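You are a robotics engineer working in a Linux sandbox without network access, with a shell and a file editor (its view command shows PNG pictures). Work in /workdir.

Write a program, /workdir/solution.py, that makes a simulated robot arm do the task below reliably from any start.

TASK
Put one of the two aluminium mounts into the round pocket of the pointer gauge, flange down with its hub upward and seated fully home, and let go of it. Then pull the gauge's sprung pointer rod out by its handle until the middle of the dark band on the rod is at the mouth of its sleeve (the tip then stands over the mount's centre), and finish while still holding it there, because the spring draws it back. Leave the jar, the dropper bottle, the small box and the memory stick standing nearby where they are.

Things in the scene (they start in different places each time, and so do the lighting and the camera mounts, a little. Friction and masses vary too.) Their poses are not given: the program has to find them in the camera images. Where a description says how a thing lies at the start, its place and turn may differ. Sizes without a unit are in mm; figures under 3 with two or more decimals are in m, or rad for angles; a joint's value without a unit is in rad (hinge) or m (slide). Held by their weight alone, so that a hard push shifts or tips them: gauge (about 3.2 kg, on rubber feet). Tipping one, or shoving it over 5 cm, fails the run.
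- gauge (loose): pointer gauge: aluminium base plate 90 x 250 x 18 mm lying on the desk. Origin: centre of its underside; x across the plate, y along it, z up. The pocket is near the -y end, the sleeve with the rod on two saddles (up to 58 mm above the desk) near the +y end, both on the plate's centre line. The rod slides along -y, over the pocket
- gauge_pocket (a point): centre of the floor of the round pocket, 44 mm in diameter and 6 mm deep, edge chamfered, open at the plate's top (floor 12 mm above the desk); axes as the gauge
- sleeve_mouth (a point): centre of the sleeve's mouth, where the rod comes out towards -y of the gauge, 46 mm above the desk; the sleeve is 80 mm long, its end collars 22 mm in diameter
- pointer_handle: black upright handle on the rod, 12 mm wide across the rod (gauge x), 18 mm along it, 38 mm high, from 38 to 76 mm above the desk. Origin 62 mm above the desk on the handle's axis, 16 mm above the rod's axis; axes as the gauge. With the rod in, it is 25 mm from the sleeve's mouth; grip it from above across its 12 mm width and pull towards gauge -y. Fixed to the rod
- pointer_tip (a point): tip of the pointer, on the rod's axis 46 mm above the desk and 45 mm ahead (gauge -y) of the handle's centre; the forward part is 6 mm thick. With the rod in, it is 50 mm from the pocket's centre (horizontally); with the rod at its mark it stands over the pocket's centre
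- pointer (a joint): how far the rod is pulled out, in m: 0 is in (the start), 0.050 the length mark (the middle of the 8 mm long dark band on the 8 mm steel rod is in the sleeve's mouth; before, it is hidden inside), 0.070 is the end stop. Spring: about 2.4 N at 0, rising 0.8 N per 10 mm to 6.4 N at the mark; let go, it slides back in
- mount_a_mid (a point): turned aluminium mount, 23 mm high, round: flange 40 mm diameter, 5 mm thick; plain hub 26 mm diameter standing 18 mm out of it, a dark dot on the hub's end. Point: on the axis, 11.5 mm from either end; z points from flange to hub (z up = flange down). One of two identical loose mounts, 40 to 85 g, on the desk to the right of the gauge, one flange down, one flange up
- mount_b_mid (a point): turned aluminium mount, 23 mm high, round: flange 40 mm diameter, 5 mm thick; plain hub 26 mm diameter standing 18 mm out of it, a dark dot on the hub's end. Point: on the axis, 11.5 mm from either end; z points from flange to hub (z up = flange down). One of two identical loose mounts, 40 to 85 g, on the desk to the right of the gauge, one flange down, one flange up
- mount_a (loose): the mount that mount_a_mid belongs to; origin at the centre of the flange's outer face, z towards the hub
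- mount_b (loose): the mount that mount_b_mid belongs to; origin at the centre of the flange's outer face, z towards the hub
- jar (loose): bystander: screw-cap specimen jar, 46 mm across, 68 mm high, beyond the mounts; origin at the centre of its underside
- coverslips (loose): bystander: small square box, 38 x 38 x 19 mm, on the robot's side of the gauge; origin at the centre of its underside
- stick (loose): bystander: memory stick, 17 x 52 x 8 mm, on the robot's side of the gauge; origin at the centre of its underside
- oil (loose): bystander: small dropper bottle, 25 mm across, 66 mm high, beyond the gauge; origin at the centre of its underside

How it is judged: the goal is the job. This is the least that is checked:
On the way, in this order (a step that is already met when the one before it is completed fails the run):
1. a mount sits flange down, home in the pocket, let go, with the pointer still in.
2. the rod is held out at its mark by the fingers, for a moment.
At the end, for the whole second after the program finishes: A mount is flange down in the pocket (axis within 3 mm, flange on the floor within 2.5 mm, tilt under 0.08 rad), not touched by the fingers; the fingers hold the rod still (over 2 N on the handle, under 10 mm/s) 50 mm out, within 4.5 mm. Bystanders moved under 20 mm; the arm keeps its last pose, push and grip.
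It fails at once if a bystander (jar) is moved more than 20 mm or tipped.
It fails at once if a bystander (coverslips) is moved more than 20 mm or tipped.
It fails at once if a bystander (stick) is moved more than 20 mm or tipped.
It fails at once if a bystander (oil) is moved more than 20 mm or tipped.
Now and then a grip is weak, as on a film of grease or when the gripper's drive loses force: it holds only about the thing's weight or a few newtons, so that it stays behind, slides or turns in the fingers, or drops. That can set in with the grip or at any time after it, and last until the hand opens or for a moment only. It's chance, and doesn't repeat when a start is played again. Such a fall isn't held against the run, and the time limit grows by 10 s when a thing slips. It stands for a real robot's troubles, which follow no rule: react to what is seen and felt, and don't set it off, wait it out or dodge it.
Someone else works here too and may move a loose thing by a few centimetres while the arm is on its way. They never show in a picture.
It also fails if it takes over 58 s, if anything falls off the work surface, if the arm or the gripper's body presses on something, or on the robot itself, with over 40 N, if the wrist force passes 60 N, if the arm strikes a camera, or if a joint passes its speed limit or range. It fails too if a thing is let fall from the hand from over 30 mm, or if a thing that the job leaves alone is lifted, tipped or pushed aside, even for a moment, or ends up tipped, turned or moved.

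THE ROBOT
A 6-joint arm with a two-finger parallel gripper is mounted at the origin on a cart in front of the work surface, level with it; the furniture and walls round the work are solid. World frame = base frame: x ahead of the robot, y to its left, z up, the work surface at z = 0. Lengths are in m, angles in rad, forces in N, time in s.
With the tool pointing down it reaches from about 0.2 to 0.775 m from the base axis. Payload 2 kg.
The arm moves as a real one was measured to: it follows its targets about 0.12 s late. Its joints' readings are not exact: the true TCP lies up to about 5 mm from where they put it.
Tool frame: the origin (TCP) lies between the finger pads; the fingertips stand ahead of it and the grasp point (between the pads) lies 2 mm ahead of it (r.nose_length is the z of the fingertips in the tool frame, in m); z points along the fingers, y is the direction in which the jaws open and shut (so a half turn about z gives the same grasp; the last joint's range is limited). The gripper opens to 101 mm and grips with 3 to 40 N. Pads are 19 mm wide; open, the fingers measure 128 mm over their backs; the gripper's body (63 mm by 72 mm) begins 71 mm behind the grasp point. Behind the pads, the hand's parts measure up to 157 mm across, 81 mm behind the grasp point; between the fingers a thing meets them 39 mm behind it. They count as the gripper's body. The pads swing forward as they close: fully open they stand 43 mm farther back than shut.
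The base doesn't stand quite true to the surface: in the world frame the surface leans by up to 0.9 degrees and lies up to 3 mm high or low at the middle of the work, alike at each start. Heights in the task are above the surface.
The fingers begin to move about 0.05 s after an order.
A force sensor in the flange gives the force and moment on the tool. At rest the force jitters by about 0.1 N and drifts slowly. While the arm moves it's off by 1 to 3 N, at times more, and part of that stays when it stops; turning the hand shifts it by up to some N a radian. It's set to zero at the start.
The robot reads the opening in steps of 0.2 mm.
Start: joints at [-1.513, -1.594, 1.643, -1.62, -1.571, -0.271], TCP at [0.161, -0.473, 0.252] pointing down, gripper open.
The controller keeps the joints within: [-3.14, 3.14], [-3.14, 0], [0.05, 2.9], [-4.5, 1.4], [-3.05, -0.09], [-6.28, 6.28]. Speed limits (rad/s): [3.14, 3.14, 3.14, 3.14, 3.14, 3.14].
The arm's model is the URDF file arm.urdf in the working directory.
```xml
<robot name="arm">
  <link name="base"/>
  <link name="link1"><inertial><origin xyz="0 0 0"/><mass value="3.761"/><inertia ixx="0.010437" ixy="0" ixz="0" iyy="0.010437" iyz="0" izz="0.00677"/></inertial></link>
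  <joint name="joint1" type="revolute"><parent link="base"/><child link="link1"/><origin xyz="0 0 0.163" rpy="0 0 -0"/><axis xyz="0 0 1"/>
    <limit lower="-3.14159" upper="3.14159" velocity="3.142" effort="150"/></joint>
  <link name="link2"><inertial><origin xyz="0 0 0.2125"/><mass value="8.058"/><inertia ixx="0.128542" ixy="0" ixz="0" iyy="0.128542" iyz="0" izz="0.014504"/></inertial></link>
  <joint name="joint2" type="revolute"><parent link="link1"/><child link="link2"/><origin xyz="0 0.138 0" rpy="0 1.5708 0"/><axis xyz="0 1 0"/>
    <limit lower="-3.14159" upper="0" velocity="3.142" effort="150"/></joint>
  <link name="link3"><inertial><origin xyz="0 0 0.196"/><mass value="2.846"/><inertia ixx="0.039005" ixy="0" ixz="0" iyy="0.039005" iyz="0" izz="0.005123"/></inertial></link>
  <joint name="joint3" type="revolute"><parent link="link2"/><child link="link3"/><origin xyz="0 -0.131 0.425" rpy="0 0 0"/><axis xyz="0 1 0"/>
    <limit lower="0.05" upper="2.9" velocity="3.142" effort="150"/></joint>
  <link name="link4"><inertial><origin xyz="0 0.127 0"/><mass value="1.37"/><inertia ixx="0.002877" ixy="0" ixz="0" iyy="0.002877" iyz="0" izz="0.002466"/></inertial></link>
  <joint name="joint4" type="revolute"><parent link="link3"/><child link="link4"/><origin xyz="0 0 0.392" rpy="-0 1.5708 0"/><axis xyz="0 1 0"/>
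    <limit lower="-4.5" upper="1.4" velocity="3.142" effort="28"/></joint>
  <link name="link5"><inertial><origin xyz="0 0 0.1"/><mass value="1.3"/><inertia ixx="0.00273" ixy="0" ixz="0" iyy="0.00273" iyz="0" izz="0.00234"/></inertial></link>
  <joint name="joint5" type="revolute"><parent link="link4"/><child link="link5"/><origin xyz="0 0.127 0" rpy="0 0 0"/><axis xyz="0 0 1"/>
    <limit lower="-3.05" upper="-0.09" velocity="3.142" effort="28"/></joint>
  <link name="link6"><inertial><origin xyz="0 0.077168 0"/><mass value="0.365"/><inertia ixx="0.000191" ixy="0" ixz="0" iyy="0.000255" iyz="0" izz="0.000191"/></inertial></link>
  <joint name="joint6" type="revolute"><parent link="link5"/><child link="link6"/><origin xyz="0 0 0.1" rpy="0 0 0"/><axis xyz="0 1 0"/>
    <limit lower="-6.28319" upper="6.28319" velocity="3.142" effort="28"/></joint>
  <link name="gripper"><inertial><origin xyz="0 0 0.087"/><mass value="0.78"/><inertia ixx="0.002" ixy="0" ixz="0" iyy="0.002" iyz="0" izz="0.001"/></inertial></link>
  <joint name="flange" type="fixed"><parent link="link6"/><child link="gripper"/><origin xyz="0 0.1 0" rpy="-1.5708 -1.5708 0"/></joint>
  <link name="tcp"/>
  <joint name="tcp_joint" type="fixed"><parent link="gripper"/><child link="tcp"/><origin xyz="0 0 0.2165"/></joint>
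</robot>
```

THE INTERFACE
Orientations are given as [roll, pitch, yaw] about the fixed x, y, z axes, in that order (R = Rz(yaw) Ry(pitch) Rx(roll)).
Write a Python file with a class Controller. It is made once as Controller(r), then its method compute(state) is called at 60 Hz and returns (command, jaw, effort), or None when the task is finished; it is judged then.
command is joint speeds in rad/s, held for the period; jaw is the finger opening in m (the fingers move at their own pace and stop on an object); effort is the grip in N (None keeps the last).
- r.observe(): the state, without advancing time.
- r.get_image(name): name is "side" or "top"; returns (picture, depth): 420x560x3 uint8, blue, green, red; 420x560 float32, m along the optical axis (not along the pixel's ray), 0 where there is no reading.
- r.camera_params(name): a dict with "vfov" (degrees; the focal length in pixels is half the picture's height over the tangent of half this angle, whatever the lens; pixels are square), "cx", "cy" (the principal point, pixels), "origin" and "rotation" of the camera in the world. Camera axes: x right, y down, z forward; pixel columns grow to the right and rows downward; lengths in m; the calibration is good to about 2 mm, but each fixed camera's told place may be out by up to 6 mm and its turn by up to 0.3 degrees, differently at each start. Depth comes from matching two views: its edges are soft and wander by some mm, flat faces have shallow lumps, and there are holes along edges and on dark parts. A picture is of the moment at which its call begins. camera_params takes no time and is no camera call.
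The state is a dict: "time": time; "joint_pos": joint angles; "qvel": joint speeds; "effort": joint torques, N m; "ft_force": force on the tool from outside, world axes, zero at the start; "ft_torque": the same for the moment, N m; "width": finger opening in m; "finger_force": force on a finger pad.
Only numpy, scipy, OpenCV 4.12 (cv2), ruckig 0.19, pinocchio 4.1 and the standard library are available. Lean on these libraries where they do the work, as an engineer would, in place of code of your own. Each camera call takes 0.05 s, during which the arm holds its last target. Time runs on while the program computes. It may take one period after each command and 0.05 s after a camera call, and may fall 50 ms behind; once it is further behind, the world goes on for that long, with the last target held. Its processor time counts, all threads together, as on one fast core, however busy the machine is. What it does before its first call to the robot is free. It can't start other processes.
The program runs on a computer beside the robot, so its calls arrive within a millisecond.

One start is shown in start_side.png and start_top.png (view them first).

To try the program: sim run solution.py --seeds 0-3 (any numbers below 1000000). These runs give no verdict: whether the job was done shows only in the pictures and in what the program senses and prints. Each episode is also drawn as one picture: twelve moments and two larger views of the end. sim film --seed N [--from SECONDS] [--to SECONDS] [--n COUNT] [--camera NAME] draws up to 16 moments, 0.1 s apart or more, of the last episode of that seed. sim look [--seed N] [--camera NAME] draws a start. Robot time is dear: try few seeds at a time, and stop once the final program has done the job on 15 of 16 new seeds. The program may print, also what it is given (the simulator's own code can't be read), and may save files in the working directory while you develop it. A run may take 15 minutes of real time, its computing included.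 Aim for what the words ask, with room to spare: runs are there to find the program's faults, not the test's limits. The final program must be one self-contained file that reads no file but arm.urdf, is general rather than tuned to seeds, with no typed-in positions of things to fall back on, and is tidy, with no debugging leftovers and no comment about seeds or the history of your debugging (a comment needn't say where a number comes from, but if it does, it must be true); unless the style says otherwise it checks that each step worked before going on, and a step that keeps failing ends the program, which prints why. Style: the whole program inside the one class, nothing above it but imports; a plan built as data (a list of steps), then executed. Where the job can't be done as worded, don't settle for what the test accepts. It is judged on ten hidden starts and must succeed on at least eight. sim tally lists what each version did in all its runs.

```bash
cd /workdir; ls -la; cat arm.urdf | head -5; sim --help; which python python3; python3 -c "import cv2, pinocchio, ruckig; print('ok')"; nproc
```

View /workdir/start_side.png

View /workdir/start_top.png

```text
total 712
drwxr-xr-x  3 agent agent   4096 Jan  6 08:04 .
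drwxr-xr-x 23 root  root    4096 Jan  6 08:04 ..
-rw-r--r--  1 agent agent   2854 Jan  1  1970 arm.urdf
drwxr-xr-x  2 agent agent   4096 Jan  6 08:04 pics
-rw-r--r--  1 agent agent 372457 Jan  1  1970 start_side.png
-rw-r--r--  1 agent agent 338420 Jan  1  1970 start_top.png
<robot name="arm">
  <link name="base"/>
  <link name="link1"><inertial><origin xyz="0 0 0"/><mass value="3.761"/><inertia ixx="0.010437" ixy="0" ixz="0" iyy="0.010437" iyz="0" izz="0.00677"/></inertial></link>
  <joint name="joint1" type="revolute"><parent link="base"/><child link="link1"/><origin xyz="0 0 0.163" rpy="0 0 -0"/><axis xyz="0 0 1"/>
    <limit lower="-3.14159" upper="3.14159" velocity="3.142" effort="150"/></joint>
usage: sim [-h] {run,look,film,tally} ...

positional arguments:
  {run,look,film,tally}

options:
  -h, --help            show this help message and exit
/bin/python
/bin/python3
ok
4
```

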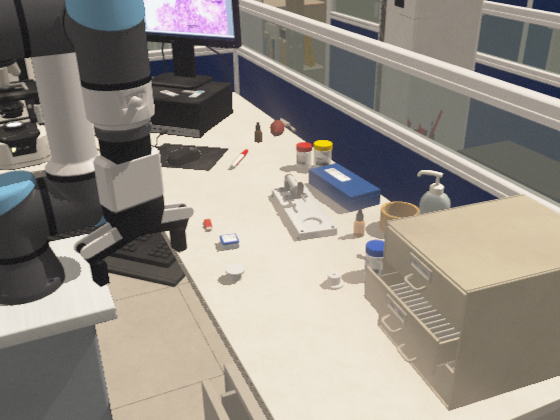

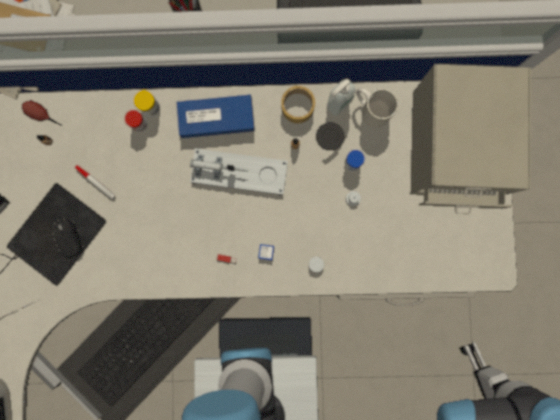

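```bash
cd /workdir; for c in run look film tally; do sim $c --help; done; ls pics; sim tally; python3 -c "import matplotlib" ; python3 -V
```

```text
usage: sim run [-h] [--seeds SEEDS] [--film] program

positional arguments:
  program

options:
  -h, --help     show this help message and exit
  --seeds SEEDS
  --film
usage: sim look [-h] [--seed SEED] [--camera CAMERA]

options:
  -h, --help       show this help message and exit
  --seed SEED
  --camera CAMERA
usage: sim film [-h] [--seed SEED] [--from START] [--to STOP] [--n N]
                [--camera CAMERA]

options:
  -h, --help       show this help message and exit
  --seed SEED
  --from START
  --to STOP
  --n N
  --camera CAMERA
usage: sim tally [-h] [program]

positional arguments:
  program

options:
  -h, --help  show this help message and exit
no runs yet
Python 3.13.15
Traceback (most recent call last):
  File "<string>", line 1, in <module>
    import matplotlib
ModuleNotFoundError: No module named 'matplotlib'
```

```bash
cd /workdir; mkdir -p data; cat > capture.py <<'E'
import numpy as np, pickle, glob
class Controller:
    def __init__(s, r):
        s.r=r
    def compute(s, st):
        r=s.r
        d={'state':st,'nose':r.nose_length}
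        for c in ('top','side'):
            d[c]=[r.get_image(c) for _ in range(6)]
            d[c+'_p']=r.camera_params(c)
        n=len(glob.glob('data/cap*.pkl'))
        pickle.dump(d,open(f'data/cap{n}.pkl','wb'))
        print(st, d['top_p'], d['side_p'], r.nose_length,[a for a in dir(r) if a[0]!='_'])
        return None
E
sim run capture.py --seeds 0-5; ls data pics
```

```text
seed 0: ran (1.9 s)
  peaks (forces smoothed over 0.04 s; joint_speed as a share of its limit): {'wrist_N': 0.02, 'joint_speed': 0.0}
  printed:
    {'time': 0.0, 'joint_pos': array([-1.513308, -1.5939  ,  1.6434  , -1.6203  , -1.5708  , -0.271308]), 'qvel': array([ 0.00078142, -0.00094038, -0.00243546, -0.00136032, -0.0020771 ,
           -0.00016868]), 'effort': array([ 1.51392895e-01, -2.16589433e+01, -2.24930733e+01, -2.39002818e+00,
            7.75437896e-03,  2.03154154e-03]), 'ft_force': array([0., 0., 0.]), 'ft_torque': array([-4.06850435e-05, -5.72451560e-04,  3.46281902e-04]), 'finger_force': 0.0, 'width': 0.100812} {'vfov': 43.385043232340664, 'cx': 273.9853197903223, 'cy': 205.2365520011716, 'origin': array([ 0.43275607, -0.05093662,  1.37878457]), 'rotation': array([-3.04507975, -0.00394466, -1.56811579])} {'vfov': 38.98183907773637, 'cx': 279.94651482847644, 'cy': 207.72504262041681, 'origin': array([ 0.03860636, -1.1401158 ,  0.65926447]), 'rotation': array([-2.03625414,  0.02509769, -0.4569592 ])} 0.017 ['Unreachable', 'camera_params', 'get_image', 'nose_length', 'observe']
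seed 1: ran (1.9 s)
  peaks (forces smoothed over 0.04 s; joint_speed as a share of its limit): {'wrist_N': 0.02, 'joint_speed': 0.0}
  printed:
    {'time': 0.0, 'joint_pos': array([-1.513296, -1.5939  ,  1.6434  , -1.6203  , -1.5708  , -0.271296]), 'qvel': array([-0.00115023,  0.00042129, -0.00202348, -0.00031403,  0.00329805,
            0.00226861]), 'effort': array([ 1.52461268e-01, -2.16654037e+01, -2.24906349e+01, -2.38929653e+00,
            1.31985711e-02,  4.64876372e-03]), 'ft_force': array([0., 0., 0.]), 'ft_torque': array([0.00663504, 0.0044231 , 0.00250016]), 'finger_force': 0.0, 'width': 0.100812} {'vfov': 43.385043232340664, 'cx': 273.9853197903223, 'cy': 205.2365520011716, 'origin': array([ 0.4325086 , -0.06163695,  1.37432535]), 'rotation': array([-3.06953756, -0.00736631, -1.59003003])} {'vfov': 38.98183907773637, 'cx': 279.94651482847644, 'cy': 207.72504262041681, 'origin': array([ 0.05631136, -1.13507379,  0.6823626 ]), 'rotation': array([-2.07022938,  0.01329193, -0.44374552])} 0.017 ['Unreachable', 'camera_params', 'get_image', 'nose_length', 'observe']
seed 2: ran (1.9 s)
  peaks (forces smoothed over 0.04 s; joint_speed as a share of its limit): {'wrist_N': 0.02, 'joint_speed': 0.0}
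  printed:
    {'time': 0.0, 'joint_pos': array([-1.513296, -1.5939  ,  1.6434  , -1.6203  , -1.5708  , -0.271296]), 'qvel': array([-0.00149856, -0.00132271,  0.00213814,  0.00081006,  0.00194456,
           -0.00222261]), 'effort': array([ 1.51410594e-01, -2.16697465e+01, -2.24932658e+01, -2.39012640e+00,
            8.20142017e-03, -3.48801359e-03]), 'ft_force': array([0., 0., 0.]), 'ft_torque': array([-0.00010186,  0.00096393,  0.00072689]), 'finger_force': 0.0, 'width': 0.100812} {'vfov': 43.385043232340664, 'cx': 273.9853197903223, 'cy': 205.2365520011716, 'origin': array([ 0.41893376, -0.06909856,  1.40328299]), 'rotation': array([-3.04831332,  0.00342742, -1.60015677])} {'vfov': 38.98183907773637, 'cx': 279.94651482847644, 'cy': 207.72504262041681, 'origin': array([ 0.06136436, -1.14013716,  0.67743383]), 'rotation': array([-2.03098035,  0.02049193, -0.44113133])} 0.017 ['Unreachable', 'camera_params', 'get_image', 'nose_length', 'observe']
seed 3: ran (1.9 s)
  peaks (forces smoothed over 0.04 s; joint_speed as a share of its limit): {'wrist_N': 0.02, 'joint_speed': 0.0}
  printed:
    {'time': 0.0, 'joint_pos': array([-1.513296, -1.5939  ,  1.6434  , -1.6203  , -1.5708  , -0.271296]), 'qvel': array([-0.00195858,  0.00132454,  0.00066752,  0.0013661 , -0.00029981,
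           -0.00156665]), 'effort': array([ 1.47287108e-01, -2.16770428e+01, -2.24943758e+01, -2.38459912e+00,
            1.05262782e-02, -6.45660278e-04]), 'ft_force': array([0., 0., 0.]), 'ft_torque': array([-0.0052234 ,  0.00081813,  0.00398193]), 'finger_force': 0.0, 'width': 0.100812} {'vfov': 43.385043232340664, 'cx': 273.9853197903223, 'cy': 205.2365520011716, 'origin': array([ 0.43415692, -0.06953584,  1.39812008]), 'rotation': array([-3.06206393e+00,  1.40800548e-03, -1.58329178e+00])} {'vfov': 38.98183907773637, 'cx': 279.94651482847644, 'cy': 207.72504262041681, 'origin': array([ 0.0382998 , -1.14260094,  0.67425789]), 'rotation': array([-2.04824436, -0.02364882, -0.43455398])} 0.017 ['Unreachable', 'camera_params', 'get_image', 'nose_length', 'observe']
seed 4: ran (1.9 s)
  peaks (forces smoothed over 0.04 s; joint_speed as a share of its limit): {'wrist_N': 0.02, 'joint_speed': 0.0}
  printed:
    {'time': 0.0, 'joint_pos': array([-1.513296, -1.5939  ,  1.6434  , -1.6203  , -1.5708  , -0.271296]), 'qvel': array([-0.00092069,  0.00059034, -0.00043269, -0.00144462, -0.00103724,
            0.00049577]), 'effort': array([ 1.50551395e-01, -2.16735691e+01, -2.24943978e+01, -2.38817266e+00,
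            3.79540845e-03, -2.63514517e-03]), 'ft_force': array([0., 0., 0.]), 'ft_torque': array([ 0.00092659, -0.00173303,  0.00810974]), 'finger_force': 0.0, 'width': 0.100812} {'vfov': 43.385043232340664, 'cx': 273.9853197903223, 'cy': 205.2365520011716, 'origin': array([ 0.43468062, -0.06343764,  1.37091544]), 'rotation': array([-3.04276877, -0.0076918 , -1.6036054 ])} {'vfov': 38.98183907773637, 'cx': 279.94651482847644, 'cy': 207.72504262041681, 'origin': array([ 0.04533162, -1.13380211,  0.68298012]), 'rotation': array([-2.04682455, -0.01526889, -0.44681144])} 0.017 ['Unreachable', 'camera_params', 'get_image', 'nose_length', 'observe']
seed 5: ran (1.9 s)
  peaks (forces smoothed over 0.04 s; joint_speed as a share of its limit): {'wrist_N': 0.02, 'joint_speed': 0.0}
  printed:
    {'time': 0.0, 'joint_pos': array([-1.513296, -1.5939  ,  1.6434  , -1.6203  , -1.5708  , -0.271308]), 'qvel': array([ 0.00014362,  0.00287689, -0.00099998, -0.0026909 ,  0.00111291,
           -0.0002126 ]), 'effort': array([ 1.51038717e-01, -2.16825987e+01, -2.24993325e+01, -2.38590190e+00,
            2.47310683e-03,  2.35454419e-03]), 'ft_force': array([0., 0., 0.]), 'ft_torque': array([-0.00780474, -0.00274501, -0.00066585]), 'finger_force': 0.0, 'width': 0.100812} {'vfov': 43.385043232340664, 'cx': 273.9853197903223, 'cy': 205.2365520011716, 'origin': array([ 0.40925915, -0.06318763,  1.40105833]), 'rotation': array([-3.03705696, -0.00411365, -1.59059559])} {'vfov': 38.98183907773637, 'cx': 279.94651482847644, 'cy': 207.72504262041681, 'origin': array([ 0.06719226, -1.14529857,  0.66820718]), 'rotation': array([-2.0374816 ,  0.02276966, -0.42013282])} 0.017 ['Unreachable', 'camera_params', 'get_image', 'nose_length', 'observe']
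6 run
data:
cap0.pkl
cap1.pkl
cap2.pkl
cap3.pkl
cap4.pkl
cap5.pkl

pics:
```

```bash
cd /workdir; cat > vis.py <<'E'
import numpy as np, pickle, cv2
from scipy.spatial.transform import Rotation as Ro
def cloud(dep,p):
    f=210/np.tan(np.radians(p['vfov'])/2)
    v,u=np.mgrid[:420,:560]
    P=np.stack([(u-p['cx'])/f*dep,(v-p['cy'])/f*dep,dep],-1)
    return P@Ro.from_euler('xyz',p['rotation']).as_matrix().T+p['origin']
def load(i): return pickle.load(open(f'data/cap{i}.pkl','rb'))
if __name__=='__main__':
  for cam,(a,b,c,e) in (('top',(110,300,160,420)),('side',(150,320,180,420))):
    rows=[]
    for i in range(3):
        d=load(i); im,dep=d[cam][0]
        z=cloud(dep,d[cam+'_p'])[...,2]
        zc=cv2.applyColorMap(np.clip((z+.01)/.06*255,0,255).astype('u1'),cv2.COLORMAP_TURBO); zc[dep==0]=0
        rows.append(cv2.resize(np.hstack([im[a:b,c:e],zc[a:b,c:e]]),None,fx=3,fy=3,interpolation=cv2.INTER_NEAREST))
        D=np.array([x[1] for x in d[cam]]); I=np.array([x[0] for x in d[cam]]).astype(float)
        ok=(D>0).all(0)
        print(cam,np.median(D.std(0)[ok]),I.std(0).mean())
    cv2.imwrite(f'v_{cam}.png',np.vstack(rows))
E
python3 vis.py
```

View /workdir/v_top.png

View /workdir/v_side.png

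```text
top 0.0032726205 1.5431106067540166
top 0.0031866624 1.5706818481514673
top 0.0031860294 1.5159496107421582
side 0.0029247168 1.5067911169107353
side 0.0028457113 1.4019012820122412
side 0.002909829 1.4130404394177385
```

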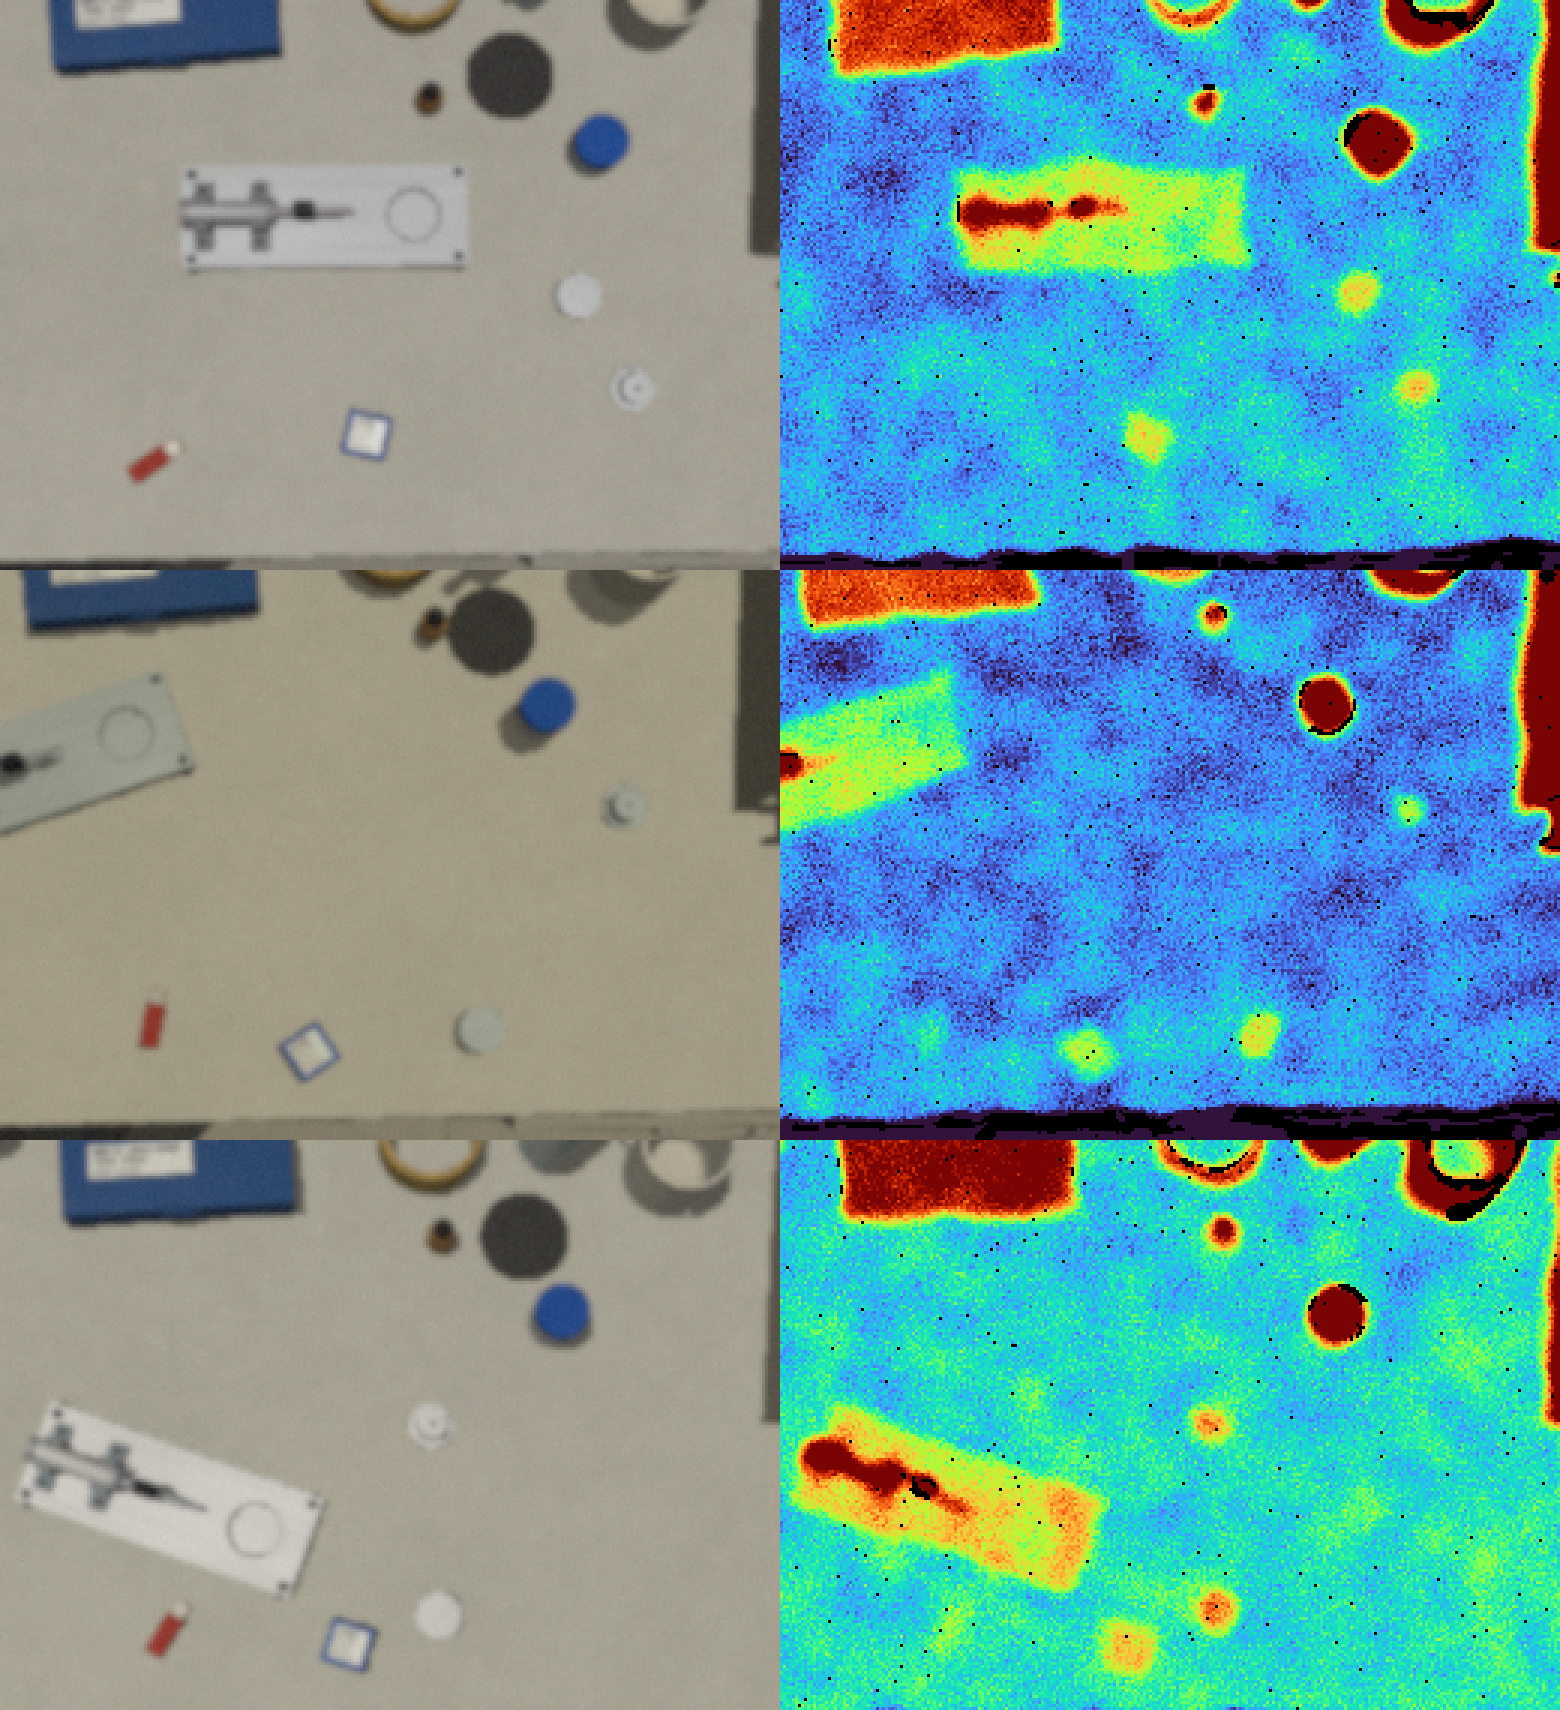

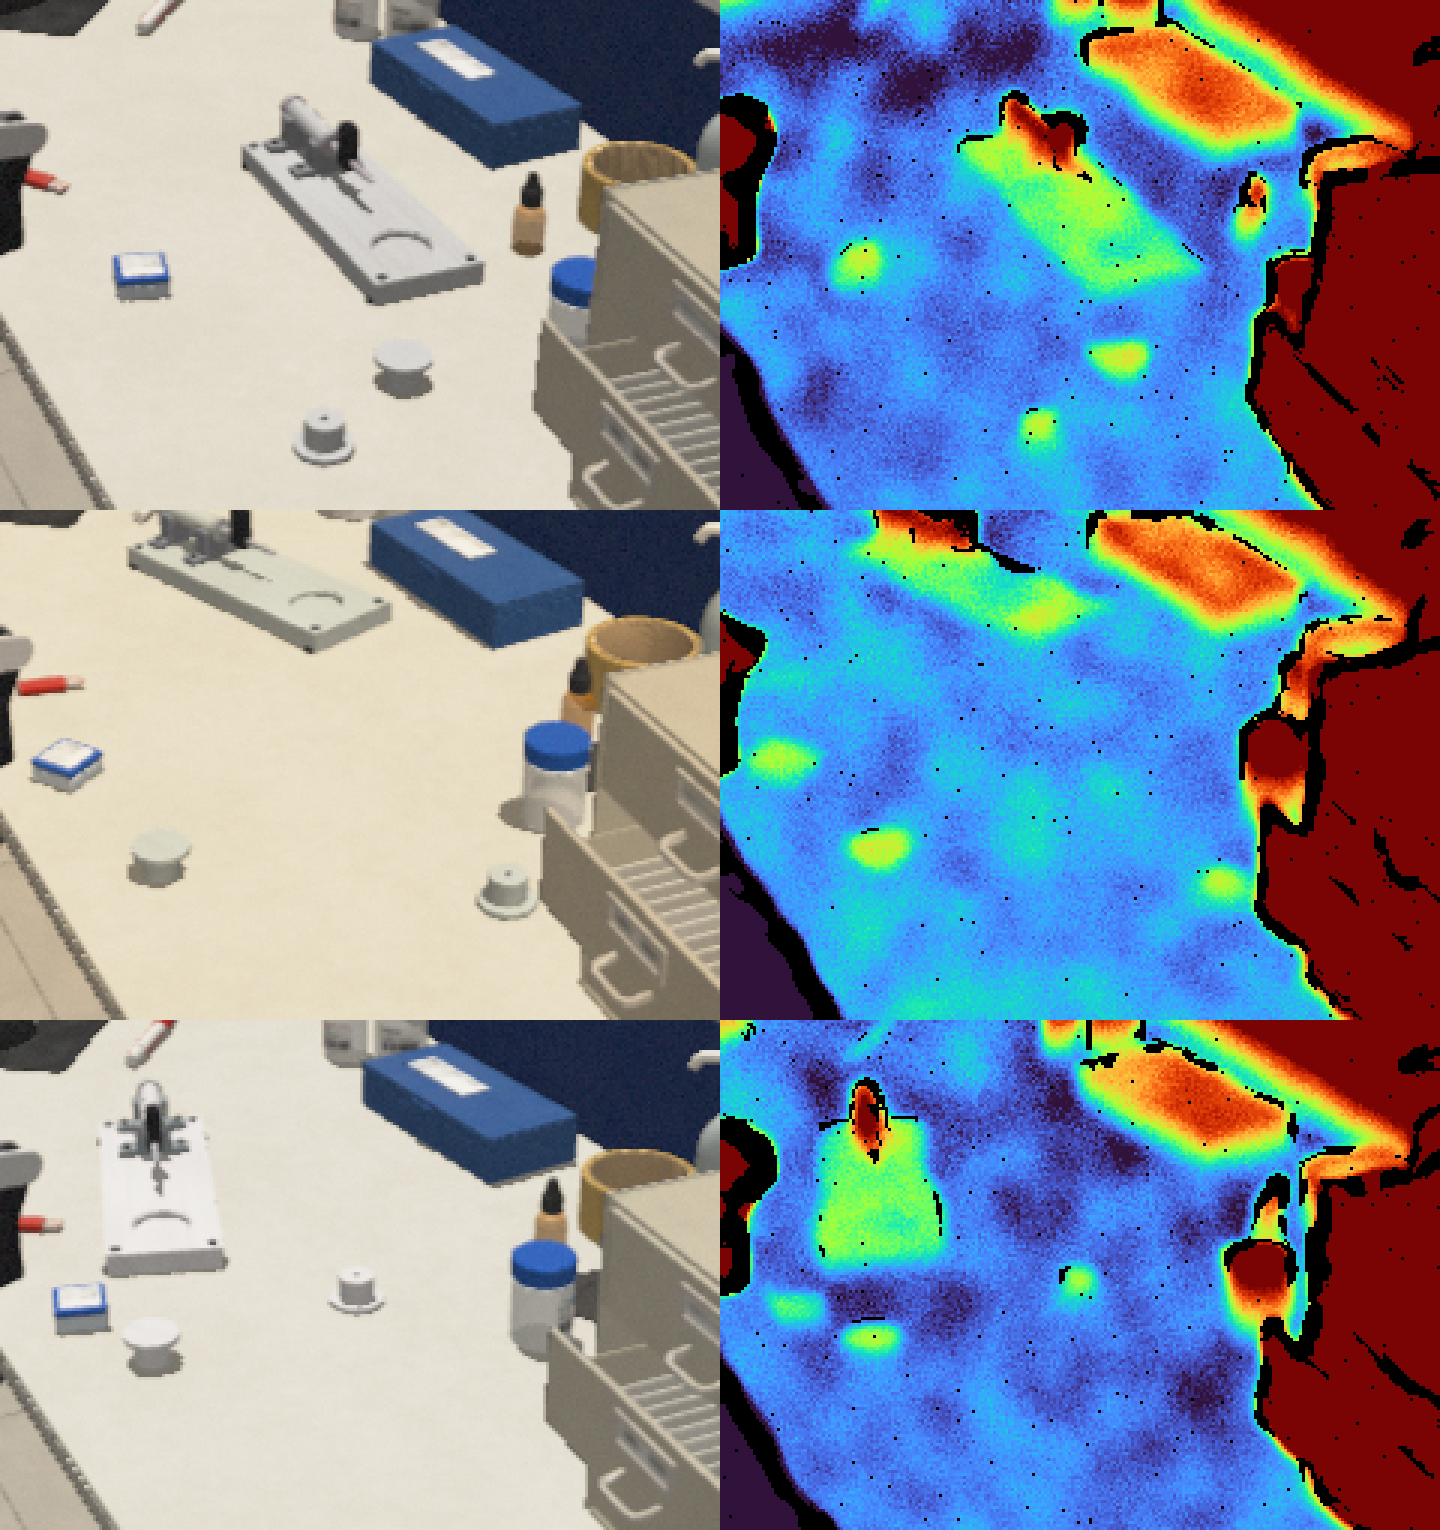

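```bash
cd /workdir; cat > vis2.py <<'E'
from vis import *
def proj(P,p):
    f=210/np.tan(np.radians(p['vfov'])/2)
    Q=(P-p['origin'])@Ro.from_euler('xyz',p['rotation']).as_matrix()
    return np.stack([Q[...,0]/Q[...,2]*f+p['cx'],Q[...,1]/Q[...,2]*f+p['cy']],-1)
if __name__=='__main__':
  rows=[]
  for i in range(6):
    d=load(i)
    X,Y=np.meshgrid(np.arange(.8,.28,-.001),np.arange(.35,-.45,-.001),indexing='ij')
    uv=proj(np.stack([X,Y,0*X+.018],-1),d['top_p']).astype('f4')
    im=np.mean([x[0] for x in d['top']],0).astype('f4')
    rows.append(np.clip(cv2.remap(im,uv,None,cv2.INTER_CUBIC),0,255).astype('u1'))
    for cam in('top','side'):
        D=np.array([x[1] for x in d[cam]]); D[D==0]=np.nan
        P=cloud(np.nanmean(D,0),d[cam+'_p']).reshape(-1,3)
        m=(P[:,0]>.33)&(P[:,0]<.7)&(abs(P[:,1]+.05)<.35)&(abs(P[:,2])<.02)
        Q=P[m]
        for _ in range(5):
            A=np.c_[Q[:,0]-.5,Q[:,1]+.05,np.ones(len(Q))]; c=np.linalg.lstsq(A,Q[:,2],rcond=None)[0]; r=Q[:,2]-A@c; Q=Q[abs(r)<.007]
        print(i,cam,c.round(4),r.std().round(4))
  cv2.imwrite('v.png',np.vstack([np.hstack(rows[k:k+2]) for k in (0,2,4)]))
E
python3 vis2.py 2>/dev/null
```

View /workdir/v.png

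```text
0 top [-0.011  -0.0075  0.0035] 0.0024
0 side [ 0.0036 -0.0062  0.0001] 0.0024
1 top [-0.0069  0.0025  0.0008] 0.0023
1 side [-0.0109 -0.0014  0.0028] 0.0022
2 top [-0.0072 -0.0011  0.0096] 0.0022
2 side [-0.0127  0.0022 -0.001 ] 0.0021
3 top [-0.0042  0.0008  0.0032] 0.0024
3 side [-0.0084  0.0022  0.006 ] 0.0023
4 top [-0.0075 -0.0027 -0.005 ] 0.0022
4 side [-0.0089  0.0017  0.0038] 0.0022
5 top [-0.0094 -0.0006 -0.0037] 0.0025
5 side [-0.0049 -0.0014  0.0066] 0.0021
```

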